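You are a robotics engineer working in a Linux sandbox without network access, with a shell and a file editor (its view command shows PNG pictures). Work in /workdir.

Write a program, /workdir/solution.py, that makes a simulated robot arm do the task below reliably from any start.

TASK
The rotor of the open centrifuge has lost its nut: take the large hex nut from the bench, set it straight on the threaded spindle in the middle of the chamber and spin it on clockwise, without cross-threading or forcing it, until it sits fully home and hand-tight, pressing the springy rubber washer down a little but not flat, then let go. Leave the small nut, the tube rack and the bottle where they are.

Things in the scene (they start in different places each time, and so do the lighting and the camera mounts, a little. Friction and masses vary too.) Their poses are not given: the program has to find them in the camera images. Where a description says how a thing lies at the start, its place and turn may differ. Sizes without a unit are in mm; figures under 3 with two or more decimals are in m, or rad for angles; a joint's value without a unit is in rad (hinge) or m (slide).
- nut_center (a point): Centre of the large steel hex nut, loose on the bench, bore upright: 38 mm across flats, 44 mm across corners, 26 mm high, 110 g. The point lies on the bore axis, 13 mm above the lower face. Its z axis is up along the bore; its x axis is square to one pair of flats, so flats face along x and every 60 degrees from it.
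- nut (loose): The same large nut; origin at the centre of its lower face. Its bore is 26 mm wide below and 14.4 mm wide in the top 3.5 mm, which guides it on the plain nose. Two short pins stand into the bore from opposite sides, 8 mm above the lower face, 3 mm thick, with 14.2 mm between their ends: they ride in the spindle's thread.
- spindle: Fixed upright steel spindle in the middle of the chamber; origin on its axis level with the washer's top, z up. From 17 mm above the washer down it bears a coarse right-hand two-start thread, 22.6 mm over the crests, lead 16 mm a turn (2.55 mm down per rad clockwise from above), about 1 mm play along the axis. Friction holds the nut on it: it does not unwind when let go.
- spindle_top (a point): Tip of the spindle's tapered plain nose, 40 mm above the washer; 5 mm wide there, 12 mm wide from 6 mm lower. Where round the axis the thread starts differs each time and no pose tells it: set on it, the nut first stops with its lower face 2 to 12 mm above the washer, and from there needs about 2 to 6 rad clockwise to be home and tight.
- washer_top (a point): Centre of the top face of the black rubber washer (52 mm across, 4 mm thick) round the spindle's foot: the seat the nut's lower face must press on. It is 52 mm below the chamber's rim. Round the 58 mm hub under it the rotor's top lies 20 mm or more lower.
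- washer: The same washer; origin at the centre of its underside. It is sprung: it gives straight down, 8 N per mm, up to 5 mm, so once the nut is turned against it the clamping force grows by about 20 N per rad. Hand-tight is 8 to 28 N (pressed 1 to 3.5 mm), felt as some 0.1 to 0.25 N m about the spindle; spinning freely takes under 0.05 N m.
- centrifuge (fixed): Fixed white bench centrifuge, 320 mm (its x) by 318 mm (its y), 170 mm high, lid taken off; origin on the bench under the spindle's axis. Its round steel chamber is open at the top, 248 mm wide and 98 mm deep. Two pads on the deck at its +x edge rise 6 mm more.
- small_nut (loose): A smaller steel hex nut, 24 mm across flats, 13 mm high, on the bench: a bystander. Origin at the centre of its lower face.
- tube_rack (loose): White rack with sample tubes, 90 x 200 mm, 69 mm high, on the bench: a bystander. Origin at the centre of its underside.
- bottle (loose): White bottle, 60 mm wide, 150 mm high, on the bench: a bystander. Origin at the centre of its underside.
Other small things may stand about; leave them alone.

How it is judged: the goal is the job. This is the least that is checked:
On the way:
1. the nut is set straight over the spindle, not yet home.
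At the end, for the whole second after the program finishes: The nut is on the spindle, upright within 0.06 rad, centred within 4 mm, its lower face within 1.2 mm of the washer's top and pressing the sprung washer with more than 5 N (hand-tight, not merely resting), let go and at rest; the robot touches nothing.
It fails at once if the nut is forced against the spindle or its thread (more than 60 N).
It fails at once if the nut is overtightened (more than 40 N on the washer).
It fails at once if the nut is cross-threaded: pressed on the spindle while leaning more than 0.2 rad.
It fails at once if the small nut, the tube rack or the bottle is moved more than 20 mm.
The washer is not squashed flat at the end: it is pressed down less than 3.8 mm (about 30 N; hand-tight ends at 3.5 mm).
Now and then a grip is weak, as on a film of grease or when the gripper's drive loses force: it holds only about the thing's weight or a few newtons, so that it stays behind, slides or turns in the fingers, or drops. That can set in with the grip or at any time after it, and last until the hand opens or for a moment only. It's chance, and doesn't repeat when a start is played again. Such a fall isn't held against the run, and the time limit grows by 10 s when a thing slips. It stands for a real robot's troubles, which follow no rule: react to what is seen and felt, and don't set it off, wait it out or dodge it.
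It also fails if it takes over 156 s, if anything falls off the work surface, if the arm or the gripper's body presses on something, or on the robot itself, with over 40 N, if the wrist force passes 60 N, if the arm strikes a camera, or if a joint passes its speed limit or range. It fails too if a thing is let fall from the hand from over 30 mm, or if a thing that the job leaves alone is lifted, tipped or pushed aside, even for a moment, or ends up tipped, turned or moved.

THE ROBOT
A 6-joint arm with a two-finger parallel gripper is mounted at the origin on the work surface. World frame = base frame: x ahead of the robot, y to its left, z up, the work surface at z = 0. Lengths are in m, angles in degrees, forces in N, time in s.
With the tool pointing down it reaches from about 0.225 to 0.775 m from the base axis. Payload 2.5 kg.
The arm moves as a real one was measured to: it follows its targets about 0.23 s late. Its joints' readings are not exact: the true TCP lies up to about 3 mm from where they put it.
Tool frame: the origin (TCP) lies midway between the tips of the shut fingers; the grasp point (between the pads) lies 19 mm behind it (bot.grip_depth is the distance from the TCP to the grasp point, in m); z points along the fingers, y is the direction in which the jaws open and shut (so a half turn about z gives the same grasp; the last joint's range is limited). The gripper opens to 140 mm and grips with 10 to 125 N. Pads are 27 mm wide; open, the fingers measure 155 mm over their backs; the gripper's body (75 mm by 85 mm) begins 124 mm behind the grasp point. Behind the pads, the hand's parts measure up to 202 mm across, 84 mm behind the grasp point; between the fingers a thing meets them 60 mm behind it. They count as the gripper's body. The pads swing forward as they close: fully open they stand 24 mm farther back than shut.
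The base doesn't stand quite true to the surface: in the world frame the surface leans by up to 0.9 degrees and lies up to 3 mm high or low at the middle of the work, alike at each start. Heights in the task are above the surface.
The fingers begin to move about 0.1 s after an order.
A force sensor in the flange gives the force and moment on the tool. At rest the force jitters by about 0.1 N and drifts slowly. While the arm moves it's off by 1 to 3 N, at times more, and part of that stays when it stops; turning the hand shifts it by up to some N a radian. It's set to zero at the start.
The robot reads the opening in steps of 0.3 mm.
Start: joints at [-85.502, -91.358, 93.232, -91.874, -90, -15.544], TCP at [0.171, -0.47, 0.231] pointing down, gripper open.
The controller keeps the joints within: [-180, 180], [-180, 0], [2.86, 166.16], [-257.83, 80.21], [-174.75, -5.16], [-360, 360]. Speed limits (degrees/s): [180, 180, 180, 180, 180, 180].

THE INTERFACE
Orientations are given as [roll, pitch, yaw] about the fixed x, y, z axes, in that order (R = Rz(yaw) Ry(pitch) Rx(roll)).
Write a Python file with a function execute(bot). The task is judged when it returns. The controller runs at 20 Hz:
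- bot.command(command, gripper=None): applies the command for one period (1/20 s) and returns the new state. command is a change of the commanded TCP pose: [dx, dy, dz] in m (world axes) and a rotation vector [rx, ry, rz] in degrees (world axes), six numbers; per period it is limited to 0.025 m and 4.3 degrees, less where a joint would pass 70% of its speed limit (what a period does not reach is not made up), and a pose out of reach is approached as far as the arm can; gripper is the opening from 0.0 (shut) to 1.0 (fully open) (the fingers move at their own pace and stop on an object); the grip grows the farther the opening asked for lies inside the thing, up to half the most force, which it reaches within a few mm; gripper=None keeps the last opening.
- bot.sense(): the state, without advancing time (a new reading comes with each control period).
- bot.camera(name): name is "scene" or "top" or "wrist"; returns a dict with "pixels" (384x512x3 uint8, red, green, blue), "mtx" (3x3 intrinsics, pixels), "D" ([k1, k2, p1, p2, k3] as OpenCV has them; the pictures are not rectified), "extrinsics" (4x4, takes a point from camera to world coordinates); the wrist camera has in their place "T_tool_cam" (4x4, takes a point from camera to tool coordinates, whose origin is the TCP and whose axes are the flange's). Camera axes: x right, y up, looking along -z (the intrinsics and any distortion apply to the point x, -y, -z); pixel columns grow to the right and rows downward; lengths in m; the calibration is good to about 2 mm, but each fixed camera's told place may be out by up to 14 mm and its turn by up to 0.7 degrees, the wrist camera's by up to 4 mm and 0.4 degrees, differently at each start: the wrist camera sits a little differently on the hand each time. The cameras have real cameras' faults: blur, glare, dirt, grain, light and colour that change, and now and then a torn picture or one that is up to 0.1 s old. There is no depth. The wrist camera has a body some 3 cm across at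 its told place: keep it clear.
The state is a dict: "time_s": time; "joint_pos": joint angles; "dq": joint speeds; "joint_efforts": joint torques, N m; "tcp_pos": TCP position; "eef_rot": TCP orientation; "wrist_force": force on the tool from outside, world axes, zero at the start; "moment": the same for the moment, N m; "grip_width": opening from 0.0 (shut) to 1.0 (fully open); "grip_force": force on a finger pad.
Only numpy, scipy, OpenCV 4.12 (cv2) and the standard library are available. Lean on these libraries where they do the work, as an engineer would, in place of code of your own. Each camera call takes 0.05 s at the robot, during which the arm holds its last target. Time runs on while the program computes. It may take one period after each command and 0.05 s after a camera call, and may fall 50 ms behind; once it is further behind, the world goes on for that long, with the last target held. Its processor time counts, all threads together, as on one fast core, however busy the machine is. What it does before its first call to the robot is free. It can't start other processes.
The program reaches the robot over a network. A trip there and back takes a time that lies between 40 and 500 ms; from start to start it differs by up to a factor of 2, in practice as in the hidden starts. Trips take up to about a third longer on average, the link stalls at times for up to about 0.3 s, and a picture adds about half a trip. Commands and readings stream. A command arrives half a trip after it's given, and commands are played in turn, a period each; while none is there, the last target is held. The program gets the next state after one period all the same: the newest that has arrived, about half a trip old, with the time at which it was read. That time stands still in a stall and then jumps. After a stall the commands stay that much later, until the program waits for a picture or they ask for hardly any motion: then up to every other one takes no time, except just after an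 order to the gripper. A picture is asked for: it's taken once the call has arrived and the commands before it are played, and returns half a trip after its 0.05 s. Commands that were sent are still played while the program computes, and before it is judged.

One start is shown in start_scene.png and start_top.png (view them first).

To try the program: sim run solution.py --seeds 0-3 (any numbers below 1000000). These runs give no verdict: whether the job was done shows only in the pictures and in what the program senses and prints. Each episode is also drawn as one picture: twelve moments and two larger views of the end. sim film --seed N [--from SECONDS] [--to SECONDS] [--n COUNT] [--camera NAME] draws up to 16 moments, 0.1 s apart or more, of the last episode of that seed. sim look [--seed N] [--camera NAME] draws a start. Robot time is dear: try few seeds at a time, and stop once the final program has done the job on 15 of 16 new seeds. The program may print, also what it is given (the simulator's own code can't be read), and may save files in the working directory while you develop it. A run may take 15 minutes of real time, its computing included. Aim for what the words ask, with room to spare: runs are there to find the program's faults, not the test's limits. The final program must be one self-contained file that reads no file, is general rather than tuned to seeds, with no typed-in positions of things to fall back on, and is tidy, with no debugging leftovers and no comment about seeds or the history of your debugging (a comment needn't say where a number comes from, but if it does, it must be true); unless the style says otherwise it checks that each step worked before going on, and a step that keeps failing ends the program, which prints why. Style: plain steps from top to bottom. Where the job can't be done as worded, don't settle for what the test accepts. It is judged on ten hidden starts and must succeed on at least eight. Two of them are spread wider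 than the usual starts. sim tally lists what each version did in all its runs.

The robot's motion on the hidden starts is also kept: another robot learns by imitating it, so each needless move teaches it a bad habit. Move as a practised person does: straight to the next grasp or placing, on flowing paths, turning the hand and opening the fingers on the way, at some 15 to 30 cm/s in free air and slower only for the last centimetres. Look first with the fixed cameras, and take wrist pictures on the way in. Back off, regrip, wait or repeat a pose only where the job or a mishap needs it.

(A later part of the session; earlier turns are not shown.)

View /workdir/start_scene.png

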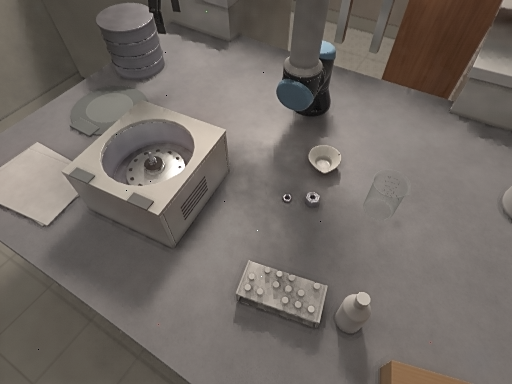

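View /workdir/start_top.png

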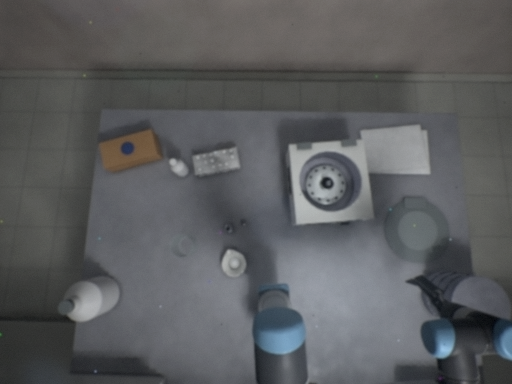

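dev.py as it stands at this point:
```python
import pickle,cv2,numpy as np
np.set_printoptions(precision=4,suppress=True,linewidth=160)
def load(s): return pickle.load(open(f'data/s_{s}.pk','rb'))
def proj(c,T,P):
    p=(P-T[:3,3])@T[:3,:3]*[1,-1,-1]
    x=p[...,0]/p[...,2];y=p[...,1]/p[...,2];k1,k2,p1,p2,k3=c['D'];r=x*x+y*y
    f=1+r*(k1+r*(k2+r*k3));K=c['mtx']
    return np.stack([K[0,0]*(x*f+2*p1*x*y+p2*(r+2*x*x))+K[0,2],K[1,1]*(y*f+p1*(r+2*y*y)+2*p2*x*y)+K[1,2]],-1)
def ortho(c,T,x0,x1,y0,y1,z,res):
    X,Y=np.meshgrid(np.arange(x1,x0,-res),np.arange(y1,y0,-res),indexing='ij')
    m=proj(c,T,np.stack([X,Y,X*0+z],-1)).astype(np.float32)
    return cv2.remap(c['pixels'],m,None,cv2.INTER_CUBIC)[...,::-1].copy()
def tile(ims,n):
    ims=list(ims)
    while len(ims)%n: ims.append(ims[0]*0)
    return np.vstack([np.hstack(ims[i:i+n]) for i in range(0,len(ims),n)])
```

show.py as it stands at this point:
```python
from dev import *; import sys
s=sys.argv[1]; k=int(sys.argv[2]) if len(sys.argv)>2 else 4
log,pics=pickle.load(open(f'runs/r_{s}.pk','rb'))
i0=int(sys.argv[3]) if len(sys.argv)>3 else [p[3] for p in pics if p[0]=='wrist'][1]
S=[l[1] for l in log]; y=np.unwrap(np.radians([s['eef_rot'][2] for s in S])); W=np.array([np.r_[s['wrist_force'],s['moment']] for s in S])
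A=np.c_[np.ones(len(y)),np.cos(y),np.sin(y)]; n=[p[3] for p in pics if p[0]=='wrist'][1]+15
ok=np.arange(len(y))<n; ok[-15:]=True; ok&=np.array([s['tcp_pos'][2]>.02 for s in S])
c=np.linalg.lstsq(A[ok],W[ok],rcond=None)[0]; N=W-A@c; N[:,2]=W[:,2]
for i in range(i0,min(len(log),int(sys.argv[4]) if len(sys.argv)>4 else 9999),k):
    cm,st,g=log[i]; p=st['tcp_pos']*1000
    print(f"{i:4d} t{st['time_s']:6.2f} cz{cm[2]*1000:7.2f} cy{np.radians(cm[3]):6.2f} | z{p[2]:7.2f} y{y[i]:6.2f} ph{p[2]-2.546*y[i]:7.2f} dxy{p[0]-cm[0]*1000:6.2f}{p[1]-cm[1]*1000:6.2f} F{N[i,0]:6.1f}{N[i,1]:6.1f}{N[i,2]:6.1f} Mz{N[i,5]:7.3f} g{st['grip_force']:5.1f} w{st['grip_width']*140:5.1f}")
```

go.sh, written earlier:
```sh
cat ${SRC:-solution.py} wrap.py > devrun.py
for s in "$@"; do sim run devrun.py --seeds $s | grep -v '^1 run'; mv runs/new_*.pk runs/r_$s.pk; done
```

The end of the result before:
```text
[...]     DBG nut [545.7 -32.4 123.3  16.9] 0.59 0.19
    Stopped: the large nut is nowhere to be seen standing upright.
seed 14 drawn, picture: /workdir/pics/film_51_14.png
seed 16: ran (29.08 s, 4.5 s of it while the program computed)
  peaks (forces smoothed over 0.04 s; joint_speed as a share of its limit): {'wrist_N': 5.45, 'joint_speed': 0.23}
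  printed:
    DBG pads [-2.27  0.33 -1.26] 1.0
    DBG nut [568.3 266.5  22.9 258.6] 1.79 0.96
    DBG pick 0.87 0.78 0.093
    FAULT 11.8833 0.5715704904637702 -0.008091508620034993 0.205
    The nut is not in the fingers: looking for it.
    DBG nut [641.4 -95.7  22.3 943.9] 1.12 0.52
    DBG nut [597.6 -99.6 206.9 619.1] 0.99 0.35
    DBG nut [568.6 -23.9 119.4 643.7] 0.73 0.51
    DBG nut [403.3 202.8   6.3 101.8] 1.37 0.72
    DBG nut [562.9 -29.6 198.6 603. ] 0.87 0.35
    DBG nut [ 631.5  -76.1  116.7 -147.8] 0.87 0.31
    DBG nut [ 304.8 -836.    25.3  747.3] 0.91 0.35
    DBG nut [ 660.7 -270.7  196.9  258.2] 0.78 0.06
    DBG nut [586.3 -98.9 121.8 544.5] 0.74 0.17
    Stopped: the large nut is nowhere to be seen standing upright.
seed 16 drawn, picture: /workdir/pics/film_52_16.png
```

```bash
cd /workdir; python3 -c "
from dev import *
o=[]
for s in (13,14,16):
  log,p=pickle.load(open(f'runs/r_{s}.pk','rb')); w=[x for x in p[3:] if x[0]=='wrist'];sc=[x for x in p[3:] if x[0]=='scene']; o+=[x[1]['pixels'][...,::-1] for x in (w[0],w[-2],sc[0])]
cv2.imwrite('a.png',tile(o,3))"; sim film --seed 13 --from 11.9 --to 13.4 --n 16 --camera scene
```

View /workdir/a.png

```text
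picture: /workdir/pics/part_0_13.png
```

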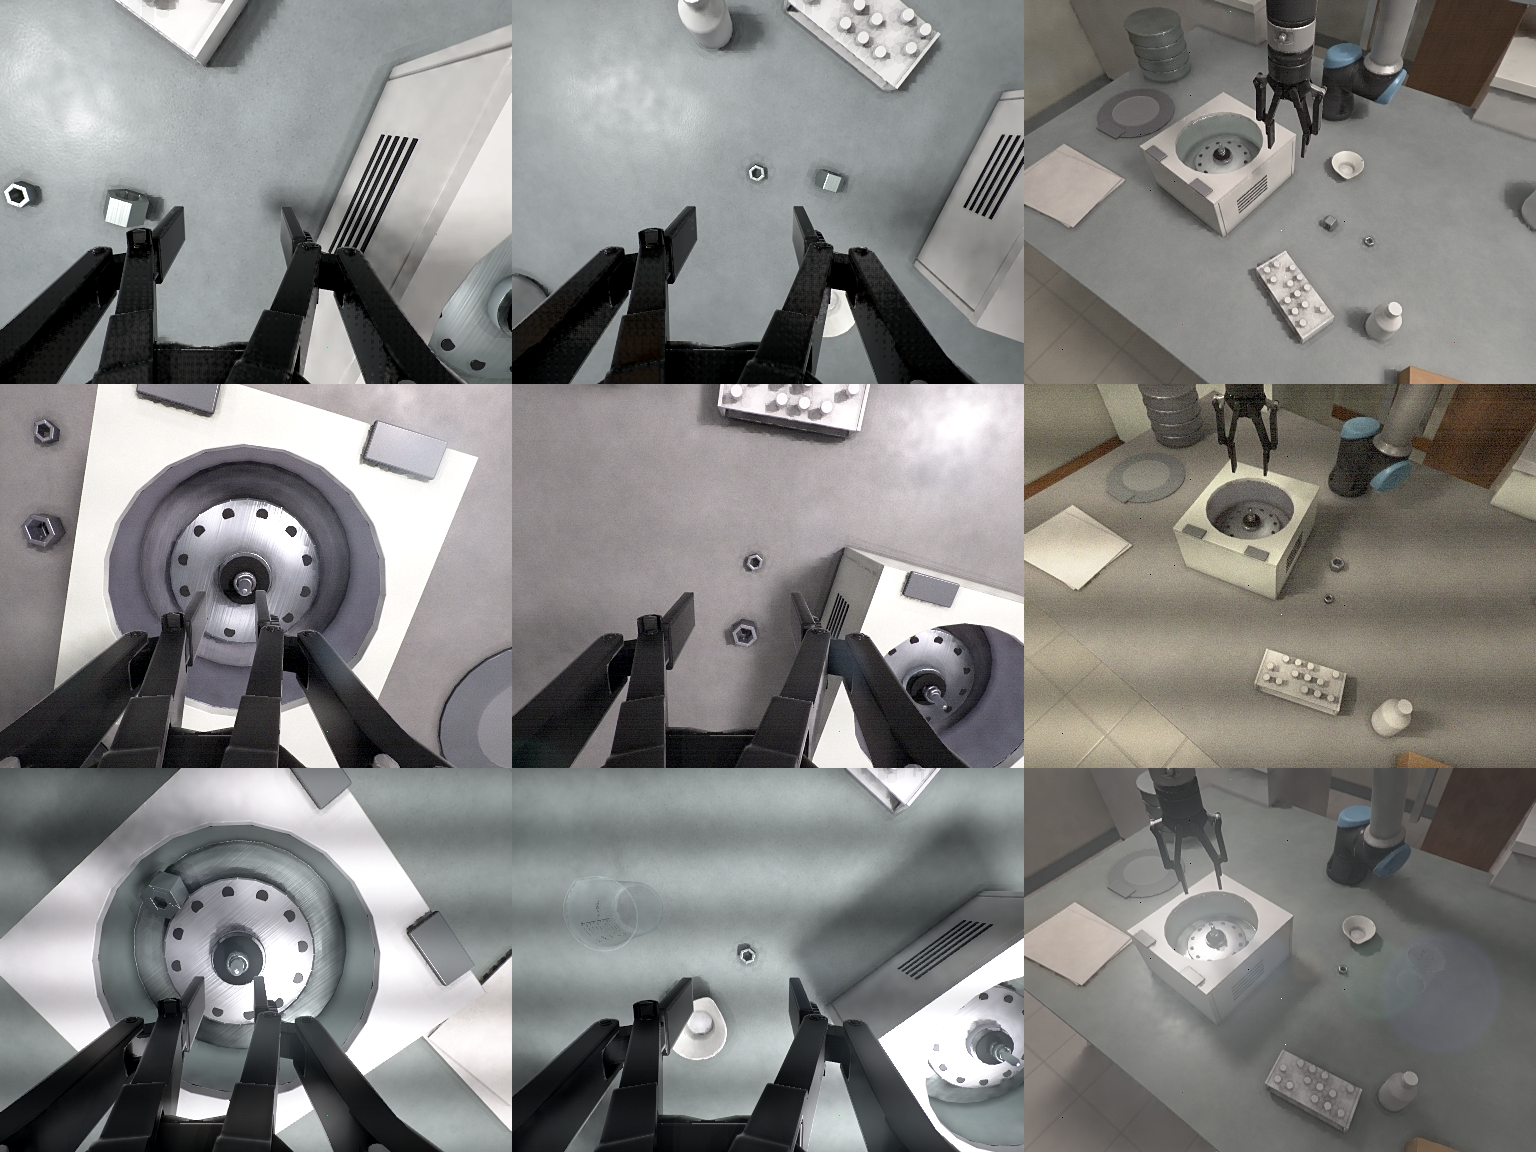

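```bash
cd /workdir; echo None > fault.txt; bash go.sh 100 101 102 103 104 105 106 107 108 109 | grep -v drawn | cut -c1-150
```

```text
seed 100: ran (33.51 s, 1.73 s of it while the program computed)
  peaks (forces smoothed over 0.04 s; joint_speed as a share of its limit): {'wrist_N': 13.99, 'joint_speed': 0.34}
  printed:
    DBG pads [-2.32  0.78 -0.04] 0.97
    DBG nut [438.6 301.6  21.5 925. ] 1.92 0.96
    DBG pick 0.35 0.4 0.109
    DBG washer [ 453.4 -168.3  114.3  233.5] [ 3. 10.] 0.76 0.98 114
    DBG held [  0.   0. -17.   0.] [  0.7  -0.1 -17.9   4.7] 0.7
    DBG contact 9.57 peak 13.6 [-4.3  0.3] -0.043
    DBG onset 0.08 4.6 0.044 [-0.   1.9]
    DBG tight -2.05 0.4 0.176 [ 1.9 -3. ] 0.03 [ 0. -0.] [0.7 0.1]
    DBG let go 0.173 0.003
    The nut is home and hand-tight.
seed 101: ran (34.93 s, 1.74 s of it while the program computed)
  peaks (forces smoothed over 0.04 s; joint_speed as a share of its limit): {'wrist_N': 13.16, 'joint_speed': 0.34}
  printed:
    DBG pads [-2.13  1.23 -0.51] 0.9
    DBG nut [503.3 311.9  23.  620.3] 1.92 1.0
    DBG pick 0.17 0.1 0.072
    DBG washer [ 672.5 -132.3  117.8   46.6] [-4. -2.] 0.74 0.97 105
    DBG held [  0.   0. -17.   0.] [  0.3   0.2 -17.  -21.9] 0.68
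    DBG contact 4.98 peak 12.8 [-2.2  0.9] -0.029
    DBG onset -1.54 8.7 0.027 [-0.1  2. ]
    DBG tight -4.06 8.6 0.127 [1.4 1.1] -0.15 [-0.   0.1] [ 0.3 -0.1]
    DBG let go 0.216 -0.089
    The nut is home and hand-tight.
seed 102: ran (31.26 s, 1.75 s of it while the program computed)
  peaks (forces smoothed over 0.04 s; joint_speed as a share of its limit): {'wrist_N': 12.86, 'joint_speed': 0.34}
  printed:
    DBG pads [1.65 0.58 4.38] 1.0
    DBG nut [375.  191.7  20.4  13.6] 1.91 0.97
    DBG pick 0.52 0.54 0.066
    DBG washer [ 507.1 -166.3  115.5  390.5] [-7. -4.] 0.73 0.94 97
    DBG held [  0.   0. -18.   0.] [  0.5  -0.2 -19.  -33.3] 0.69
    DBG contact 9.13 peak 13.0 [-1.6  1.6] -0.032
    DBG onset 0.64 4.6 0.033 [-0.3  1.8]
    DBG tight -1.46 4.6 0.118 [-0.2  0.6] 0.04 [-0.  0.] [0.5 0.3]
    DBG let go 0.124 -0.006
    The nut is home and hand-tight.
seed 103: ran (31.4 s, 1.76 s of it while the program computed)
  peaks (forces smoothed over 0.04 s; joint_speed as a share of its limit): {'wrist_N': 12.14, 'joint_speed': 0.34}
  printed:
    DBG pads [-1.85  2.76  0.93] 0.9
    DBG nut [396.7 201.2  21.3 240.1] 1.88 0.94
    DBG pick -0.17 -0.28 0.08
    DBG washer [ 460.5 -224.8  114.8  202.4] [ -1. -11.] 0.7 0.98 99
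    DBG held [  0.    0.  -14.5   0. ] [  0.8  -0.1 -17.    0.2] 0.64
    DBG contact 9.0 peak 12.7 [-2.   0.4] -0.03
    DBG onset -0.76 4.5 0.038 [0.2 1.9]
    DBG tight -2.87 0.9 0.167 [-0.1 -1.9] 0.04 [-0.  0.] [0.8 0.1]
    DBG let go 0.166 0.001
    The nut is home and hand-tight.
seed 104: ran (31.14 s, 1.73 s of it while the program computed)
  peaks (forces smoothed over 0.04 s; joint_speed as a share of its limit): {'wrist_N': 12.32, 'joint_speed': 0.35}
  printed:
    DBG pads [-2.   -0.02  0.48] 0.98
    DBG nut [496.2 231.7  21.8 945.1] 1.93 0.99
    DBG pick 0.35 0.42 0.034
    DBG washer [ 644.9 -100.9  118.   286. ] [ 7. -7.] 0.69 0.99 106
    DBG held [  0.   0. -18.   0.] [ -0.1   0.  -17.4   0.1] 0.63
    DBG contact 3.53 peak 11.7 [-5.5  1.3] -0.032
    DBG onset -1.79 4.8 0.031 [-1.2  1.5]
    DBG tight -3.83 3.4 0.115 [0.6 1.6] 0.03 [-0.2  0.1] [ 0.1 -0. ]
    DBG let go 0.123 -0.008
    The nut is home and hand-tight.
seed 105: ran (32.01 s, 1.73 s of it while the program computed)
  peaks (forces smoothed over 0.04 s; joint_speed as a share of its limit): {'wrist_N': 15.52, 'joint_speed': 0.35}
  printed:
    DBG pads [0.35 4.4  0.03] 1.0
    DBG nut [427.1 159.4  21.3 492. ] 1.89 0.99
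    DBG pick 1.05 1.02 0.033
    DBG washer [505.7 -87.8 115.4  -3.8] [-2. -2.] 0.72 0.96 99
    DBG held [  0.    0.  -18.5   0. ] [ -0.4   0.1 -17.1  11. ] 0.78
    DBG contact 7.88 peak 13.9 [-4.2  2.3] -0.042
    DBG onset -0.83 4.8 0.045 [-0.1  1.3]
    DBG tight -2.93 2.6 0.16 [ 0.9 -1.7] 0.03 [-0.  0.] [-0.4 -0.1]
    DBG let go 0.163 -0.003
    The nut is home and hand-tight.
seed 106: ran (29.47 s, 1.7 s of it while the program computed)
  peaks (forces smoothed over 0.04 s; joint_speed as a share of its limit): {'wrist_N': 9.48, 'joint_speed': 0.35}
  printed:
    DBG pads [ 0.21  1.11 -0.86] 0.9
    DBG nut [499.  293.4  21.8 172. ] 1.95 0.78
    DBG pick 0.7 0.7 0.056
    DBG washer [ 480.  -260.8  115.   488.3] [4. 5.] 0.74 0.93 114
    DBG held [  0.    0.  -18.5   0. ] [  1.3   0.5 -22.2   4.6] 0.68
    DBG contact 10.59 peak 10.3 [-0.3  1. ] -0.023
    DBG onset 3.65 4.8 0.049 [-2.4  1.2]
    DBG tight 1.51 3.7 0.126 [ 1.3 -0.5] 0.04 [-0.1  0. ] [ 1.2 -0.4]
    DBG let go 0.108 0.018
    The nut is home and hand-tight.
seed 107: ran (31.12 s, 1.76 s of it while the program computed)
  peaks (forces smoothed over 0.04 s; joint_speed as a share of its limit): {'wrist_N': 16.34, 'joint_speed': 0.34}
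  printed:
    DBG pads [0.65 1.51 1.34] 0.79
    DBG nut [535.6  72.3  21.2 563.3] 1.92 1.0
    DBG pick 0.0 0.04 0.087
    DBG washer [ 457.8 -293.2  114.1  133.6] [-6.  5.] 0.67 0.95 103
    DBG held [  0.    0.  -17.5   0. ] [  0.1  -0.1 -18.    2.6] 0.67
    DBG contact 9.36 peak 15.2 [-5.3  1.3] -0.018
    DBG onset -0.72 4.6 0.065 [ 1. -1.]
    DBG tight -2.73 1.6 0.145 [ 1.5 -4.2] 0.03 [-0.  -0.2] [0.3 0.2]
    DBG let go 0.123 0.022
    The nut is home and hand-tight.
seed 108: ran (29.61 s, 1.68 s of it while the program computed)
  peaks (forces smoothed over 0.04 s; joint_speed as a share of its limit): {'wrist_N': 10.29, 'joint_speed': 0.34}
  printed:
    DBG pads [-2.75  0.34  3.54] 0.98
    DBG nut [478.6 260.9  23.1 -40.2] 1.92 0.96
    DBG pick 0.52 0.48 0.033
    DBG washer [508.8 -94.1 116.2 418. ] [5. 8.] 0.77 0.92 114
    DBG held [  0.   0. -14.   0.] [  0.5   0.6 -15.7  -0.2] 0.64
    DBG contact 8.68 peak 10.7 [-1.1  0.8] -0.023
    DBG onset 1.35 4.6 0.035 [-0.9  1.6]
    DBG tight -0.75 2.7 0.136 [-0.1 -0.4] 0.04 [-0.  0.] [ 0.5 -0.6]
    DBG let go 0.142 -0.006
    The nut is home and hand-tight.
seed 109: ran (35.75 s, 1.68 s of it while the program computed)
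  peaks (forces smoothed over 0.04 s; joint_speed as a share of its limit): {'wrist_N': 13.23, 'joint_speed': 0.34}
  printed:
    DBG pads [ 1.44  4.65 -0.33] 0.87
    DBG nut [464.3 422.6  20.8 565.9] 1.92 0.97
    DBG pick 0.0 0.04 0.088
    DBG washer [ 606.5 -190.9  116.2  405.7] [ 1. -1.] 0.67 0.95 104
    DBG held [  0.    0.  -17.5   0. ] [ -0.2   0.  -16.1   3. ] 0.7
    DBG contact 4.2 peak 12.4 [-5.3  1.7] -0.034
    DBG onset -2.86 4.6 0.033 [0.5 1.7]
    DBG tight -5.05 0.5 0.159 [ 2.7 -2.2] 0.04 [-0.4  0.2] [ 0.4 -0.1]
    DBG let go 0.192 -0.033
    The nut is home and hand-tight.
```

```bash
cd /workdir; cat > t7.py <<'E'
from dev import *; import sys
ims=[]
for s in sys.argv[1:]:
    log,pics=pickle.load(open(f'runs/r_{s}.pk','rb'))
    S=[l[1] for l in log]; y=np.unwrap(np.radians([s['eef_rot'][2] for s in S])); W=np.array([np.r_[s['wrist_force'],s['moment']] for s in S])
    im=np.full((330,800,3),255,np.uint8)
    for v in (-.2,-.1,0,.1,.2): cv2.line(im,(0,int(190-v*600)),(800,int(190-v*600)),(200,200,200))
    for i in range(len(y)): cv2.circle(im,(int(550+y[i]*110),int(190-W[i,5]*600)),1,(255-int(255*i/len(y)),0,int(255*i/len(y))),-1)
    cv2.putText(im,s,(5,20),0,.7,0); ims.append(im)
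cv2.imwrite('a.png',tile(ims,2))
E
python3 t7.py 101 109 9 107 106 104; python3 show.py 101 6 300 | cut -c1-130
```

View /workdir/a.png

```text
 300 t 20.35 cz 135.98 cy  0.30 | z 138.01 y  0.30 ph 137.25 dxy -0.06  0.02 F  -0.2  -0.0  -0.7 Mz  0.008 g 23.3 w 36.8
 306 t 20.54 cz 135.23 cy  0.30 | z 137.53 y  0.30 ph 136.76 dxy -0.05  0.02 F  -0.1   0.2  -0.8 Mz  0.006 g 23.3 w 36.8
 312 t 20.87 cz 134.48 cy  0.30 | z 136.54 y  0.30 ph 135.78 dxy -0.06  0.02 F  -0.2  -0.0  -0.5 Mz -0.009 g 23.3 w 36.8
 318 t 21.16 cz 133.73 cy  0.30 | z 135.77 y  0.30 ph 135.00 dxy -0.05  0.02 F  -0.4  -0.2  -1.0 Mz  0.000 g 23.3 w 36.8
 324 t 21.49 cz 132.98 cy  0.30 | z 134.93 y  0.30 ph 134.16 dxy -0.06  0.02 F   0.0  -0.3  -0.6 Mz -0.022 g 23.3 w 36.8
 330 t 21.80 cz 132.23 cy  0.30 | z 134.30 y  0.30 ph 133.53 dxy -0.05  0.02 F  -0.1  -0.1  -0.6 Mz -0.004 g 23.3 w 36.8
 336 t 22.13 cz 131.48 cy  0.30 | z 133.40 y  0.30 ph 132.64 dxy -0.06  0.02 F  -0.0  -0.4  -0.5 Mz -0.016 g 23.3 w 36.8
 342 t 22.45 cz 130.73 cy  0.30 | z 132.76 y  0.30 ph 131.99 dxy -0.06  0.02 F   0.0  -0.2  -0.6 Mz -0.006 g 23.3 w 36.8
 348 t 22.71 cz 129.98 cy  0.30 | z 131.97 y  0.30 ph 131.21 dxy -0.06  0.02 F   0.0  -0.2  -0.4 Mz  0.001 g 23.3 w 36.8
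 354 t 22.91 cz 129.23 cy  0.30 | z 131.49 y  0.30 ph 130.73 dxy -0.02 -0.00 F  -0.0  -0.4   0.5 Mz -0.001 g 23.4 w 36.8
 360 t 23.33 cz 131.72 cy  0.30 | z 131.00 y  0.30 ph 130.24 dxy  0.25 -0.13 F  -0.7  -0.4   5.6 Mz -0.015 g 23.9 w 36.8
 366 t 23.63 cz 131.72 cy  0.30 | z 130.74 y  0.30 ph 129.97 dxy  0.45 -0.17 F  -1.5   0.4  10.9 Mz -0.030 g 24.3 w 36.8
 372 t 23.86 cz 131.72 cy  0.30 | z 130.72 y  0.30 ph 129.95 dxy  0.46 -0.15 F  -0.8   0.1   8.8 Mz -0.029 g 24.2 w 36.8
 378 t 24.25 cz 131.62 cy  0.26 | z 131.57 y  0.30 ph 130.80 dxy -0.01 -0.03 F   0.0  -0.6  -0.2 Mz -0.014 g 23.4 w 36.8
 384 t 24.54 cz 131.03 cy  0.03 | z 131.63 y  0.30 ph 130.87 dxy -0.08 -0.09 F   0.1  -0.4  -0.4 Mz -0.012 g 23.4 w 36.8
 390 t 24.85 cz 130.19 cy -0.30 | z 131.63 y  0.30 ph 130.88 dxy -0.16 -0.15 F   0.2  -0.0  -0.5 Mz -0.003 g 23.4 w 36.8
 396 t 25.12 cz 129.43 cy -0.60 | z 131.41 y  0.20 ph 130.89 dxy -0.23 -0.17 F  -0.4  -0.1  -0.4 Mz  0.004 g 23.4 w 36.8
 402 t 25.38 cz 128.98 cy -0.77 | z 130.83 y -0.02 ph 130.87 dxy -0.26 -0.12 F   0.1  -1.0  -0.2 Mz -0.014 g 23.4 w 36.8
 408 t 25.72 cz 128.36 cy -1.02 | z 129.91 y -0.37 ph 130.86 dxy -0.26 -0.03 F  -0.4  -0.2  -1.3 Mz -0.005 g 23.4 w 36.8
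 414 t 26.05 cz 127.62 cy -1.31 | z 129.19 y -0.65 ph 130.86 dxy -0.27  0.03 F   0.3   0.3  -0.7 Mz  0.001 g 23.4 w 36.8
 420 t 26.28 cz 127.12 cy -1.50 | z 128.81 y -0.80 ph 130.85 dxy -0.28  0.08 F  -0.3   0.0  -1.2 Mz -0.011 g 23.4 w 36.8
 426 t 26.53 cz 126.63 cy -1.70 | z 128.27 y -1.01 ph 130.85 dxy -0.27  0.13 F   0.1   0.5  -0.3 Mz -0.008 g 23.3 w 36.8
 432 t 26.92 cz 126.13 cy -1.89 | z 127.44 y -1.34 ph 130.84 dxy -0.20  0.14 F  -0.8  -0.2  -0.2 Mz -0.001 g 23.3 w 36.8
 438 t 27.23 cz 125.63 cy -2.09 | z 126.91 y -1.54 ph 130.84 dxy -0.17  0.17 F   0.1   0.3  -0.6 Mz  0.008 g 23.3 w 36.8
 444 t 27.52 cz 125.14 cy -2.28 | z 126.42 y -1.73 ph 130.83 dxy -0.15  0.19 F   0.0   0.1  -1.1 Mz -0.006 g 23.3 w 36.8
 450 t 27.82 cz 124.64 cy -2.48 | z 126.00 y -1.93 ph 130.91 dxy -0.10  0.23 F  -0.5   0.6   0.6 Mz  0.016 g 23.4 w 36.8
 456 t 28.07 cz 124.14 cy -2.67 | z 125.74 y -2.09 ph 131.06 dxy -0.01  0.29 F  -1.5   1.0   1.8 Mz  0.027 g 23.6 w 36.8
 462 t 28.45 cz 123.65 cy -2.87 | z 125.38 y -2.33 ph 131.32 dxy  0.16  0.29 F  -1.2   1.8   4.7 Mz  0.033 g 23.7 w 36.8
 468 t 28.74 cz 123.15 cy -3.06 | z 125.16 y -2.49 ph 131.49 dxy  0.29  0.23 F  -1.4   1.2   5.6 Mz  0.024 g 23.8 w 36.8
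 474 t 28.90 cz 122.65 cy -3.26 | z 125.00 y -2.59 ph 131.58 dxy  0.38  0.21 F  -0.8   1.3   6.2 Mz  0.060 g 23.9 w 36.8
 480 t 29.34 cz 122.16 cy -3.45 | z 124.46 y -2.87 ph 131.76 dxy  0.51  0.15 F  -1.2   1.5   7.4 Mz  0.071 g 24.0 w 36.8
 486 t 29.64 cz 121.66 cy -3.65 | z 124.04 y -3.06 ph 131.85 dxy  0.60  0.14 F  -0.5   2.0   7.7 Mz  0.098 g 24.1 w 36.8
 492 t 29.94 cz 121.51 cy -3.77 | z 123.66 y -3.26 ph 131.96 dxy  0.66  0.06 F  -0.9   1.7   8.5 Mz  0.138 g 24.1 w 36.8
 498 t 30.21 cz 121.84 cy -3.77 | z 123.26 y -3.43 ph 132.00 dxy  0.67 -0.00 F  -0.8   0.7   9.1 Mz  0.174 g 24.2 w 36.8
 504 t 30.48 cz 122.17 cy -3.77 | z 122.91 y -3.61 ph 132.10 dxy  0.67 -0.07 F  -0.9   1.0   9.7 Mz  0.200 g 24.2 w 36.8
 510 t 30.85 cz 122.49 cy -3.77 | z 122.66 y -3.76 ph 132.23 dxy  0.68 -0.04 F   1.3   0.5   7.2 Mz  0.216 g 24.0 w 36.8
 516 t 31.12 cz 122.49 cy -3.77 | z 122.71 y -3.77 ph 132.32 dxy  0.66 -0.01 F   1.9   0.3   4.9 Mz  0.254 g 23.8 w 36.8
 522 t 31.43 cz 122.49 cy -3.77 | z 122.80 y -3.77 ph 132.41 dxy  0.62 -0.01 F   3.2   0.2   2.0 Mz  0.190 g 23.6 w 36.8
 528 t 31.74 cz 122.49 cy -3.77 | z 122.46 y -3.77 ph 132.07 dxy -0.00 -0.00 F   0.1  -0.0   0.2 Mz  0.001 g  0.0 w 54.0
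 534 t 32.02 cz 127.67 cy -3.77 | z 122.49 y -3.77 ph 132.10 dxy -0.00 -0.00 F  -0.0  -0.1   0.1 Mz  0.009 g  0.0 w 54.0
 540 t 32.32 cz 171.88 cy -3.77 | z 122.49 y -3.77 ph 132.09 dxy -0.01  0.00 F   0.2   0.0   0.2 Mz -0.012 g  0.0 w 54.0
 546 t 32.56 cz 204.00 cy -3.77 | z 122.65 y -3.77 ph 132.26 dxy -0.04  0.01 F   0.1  -0.1  -0.1 Mz  0.002 g  0.0 w 54.0
 552 t 32.89 cz 205.00 cy -3.77 | z 140.75 y -3.77 ph 150.36 dxy  0.00 -0.00 F   0.1  -0.1  -1.2 Mz -0.003 g  0.0 w 54.0
```

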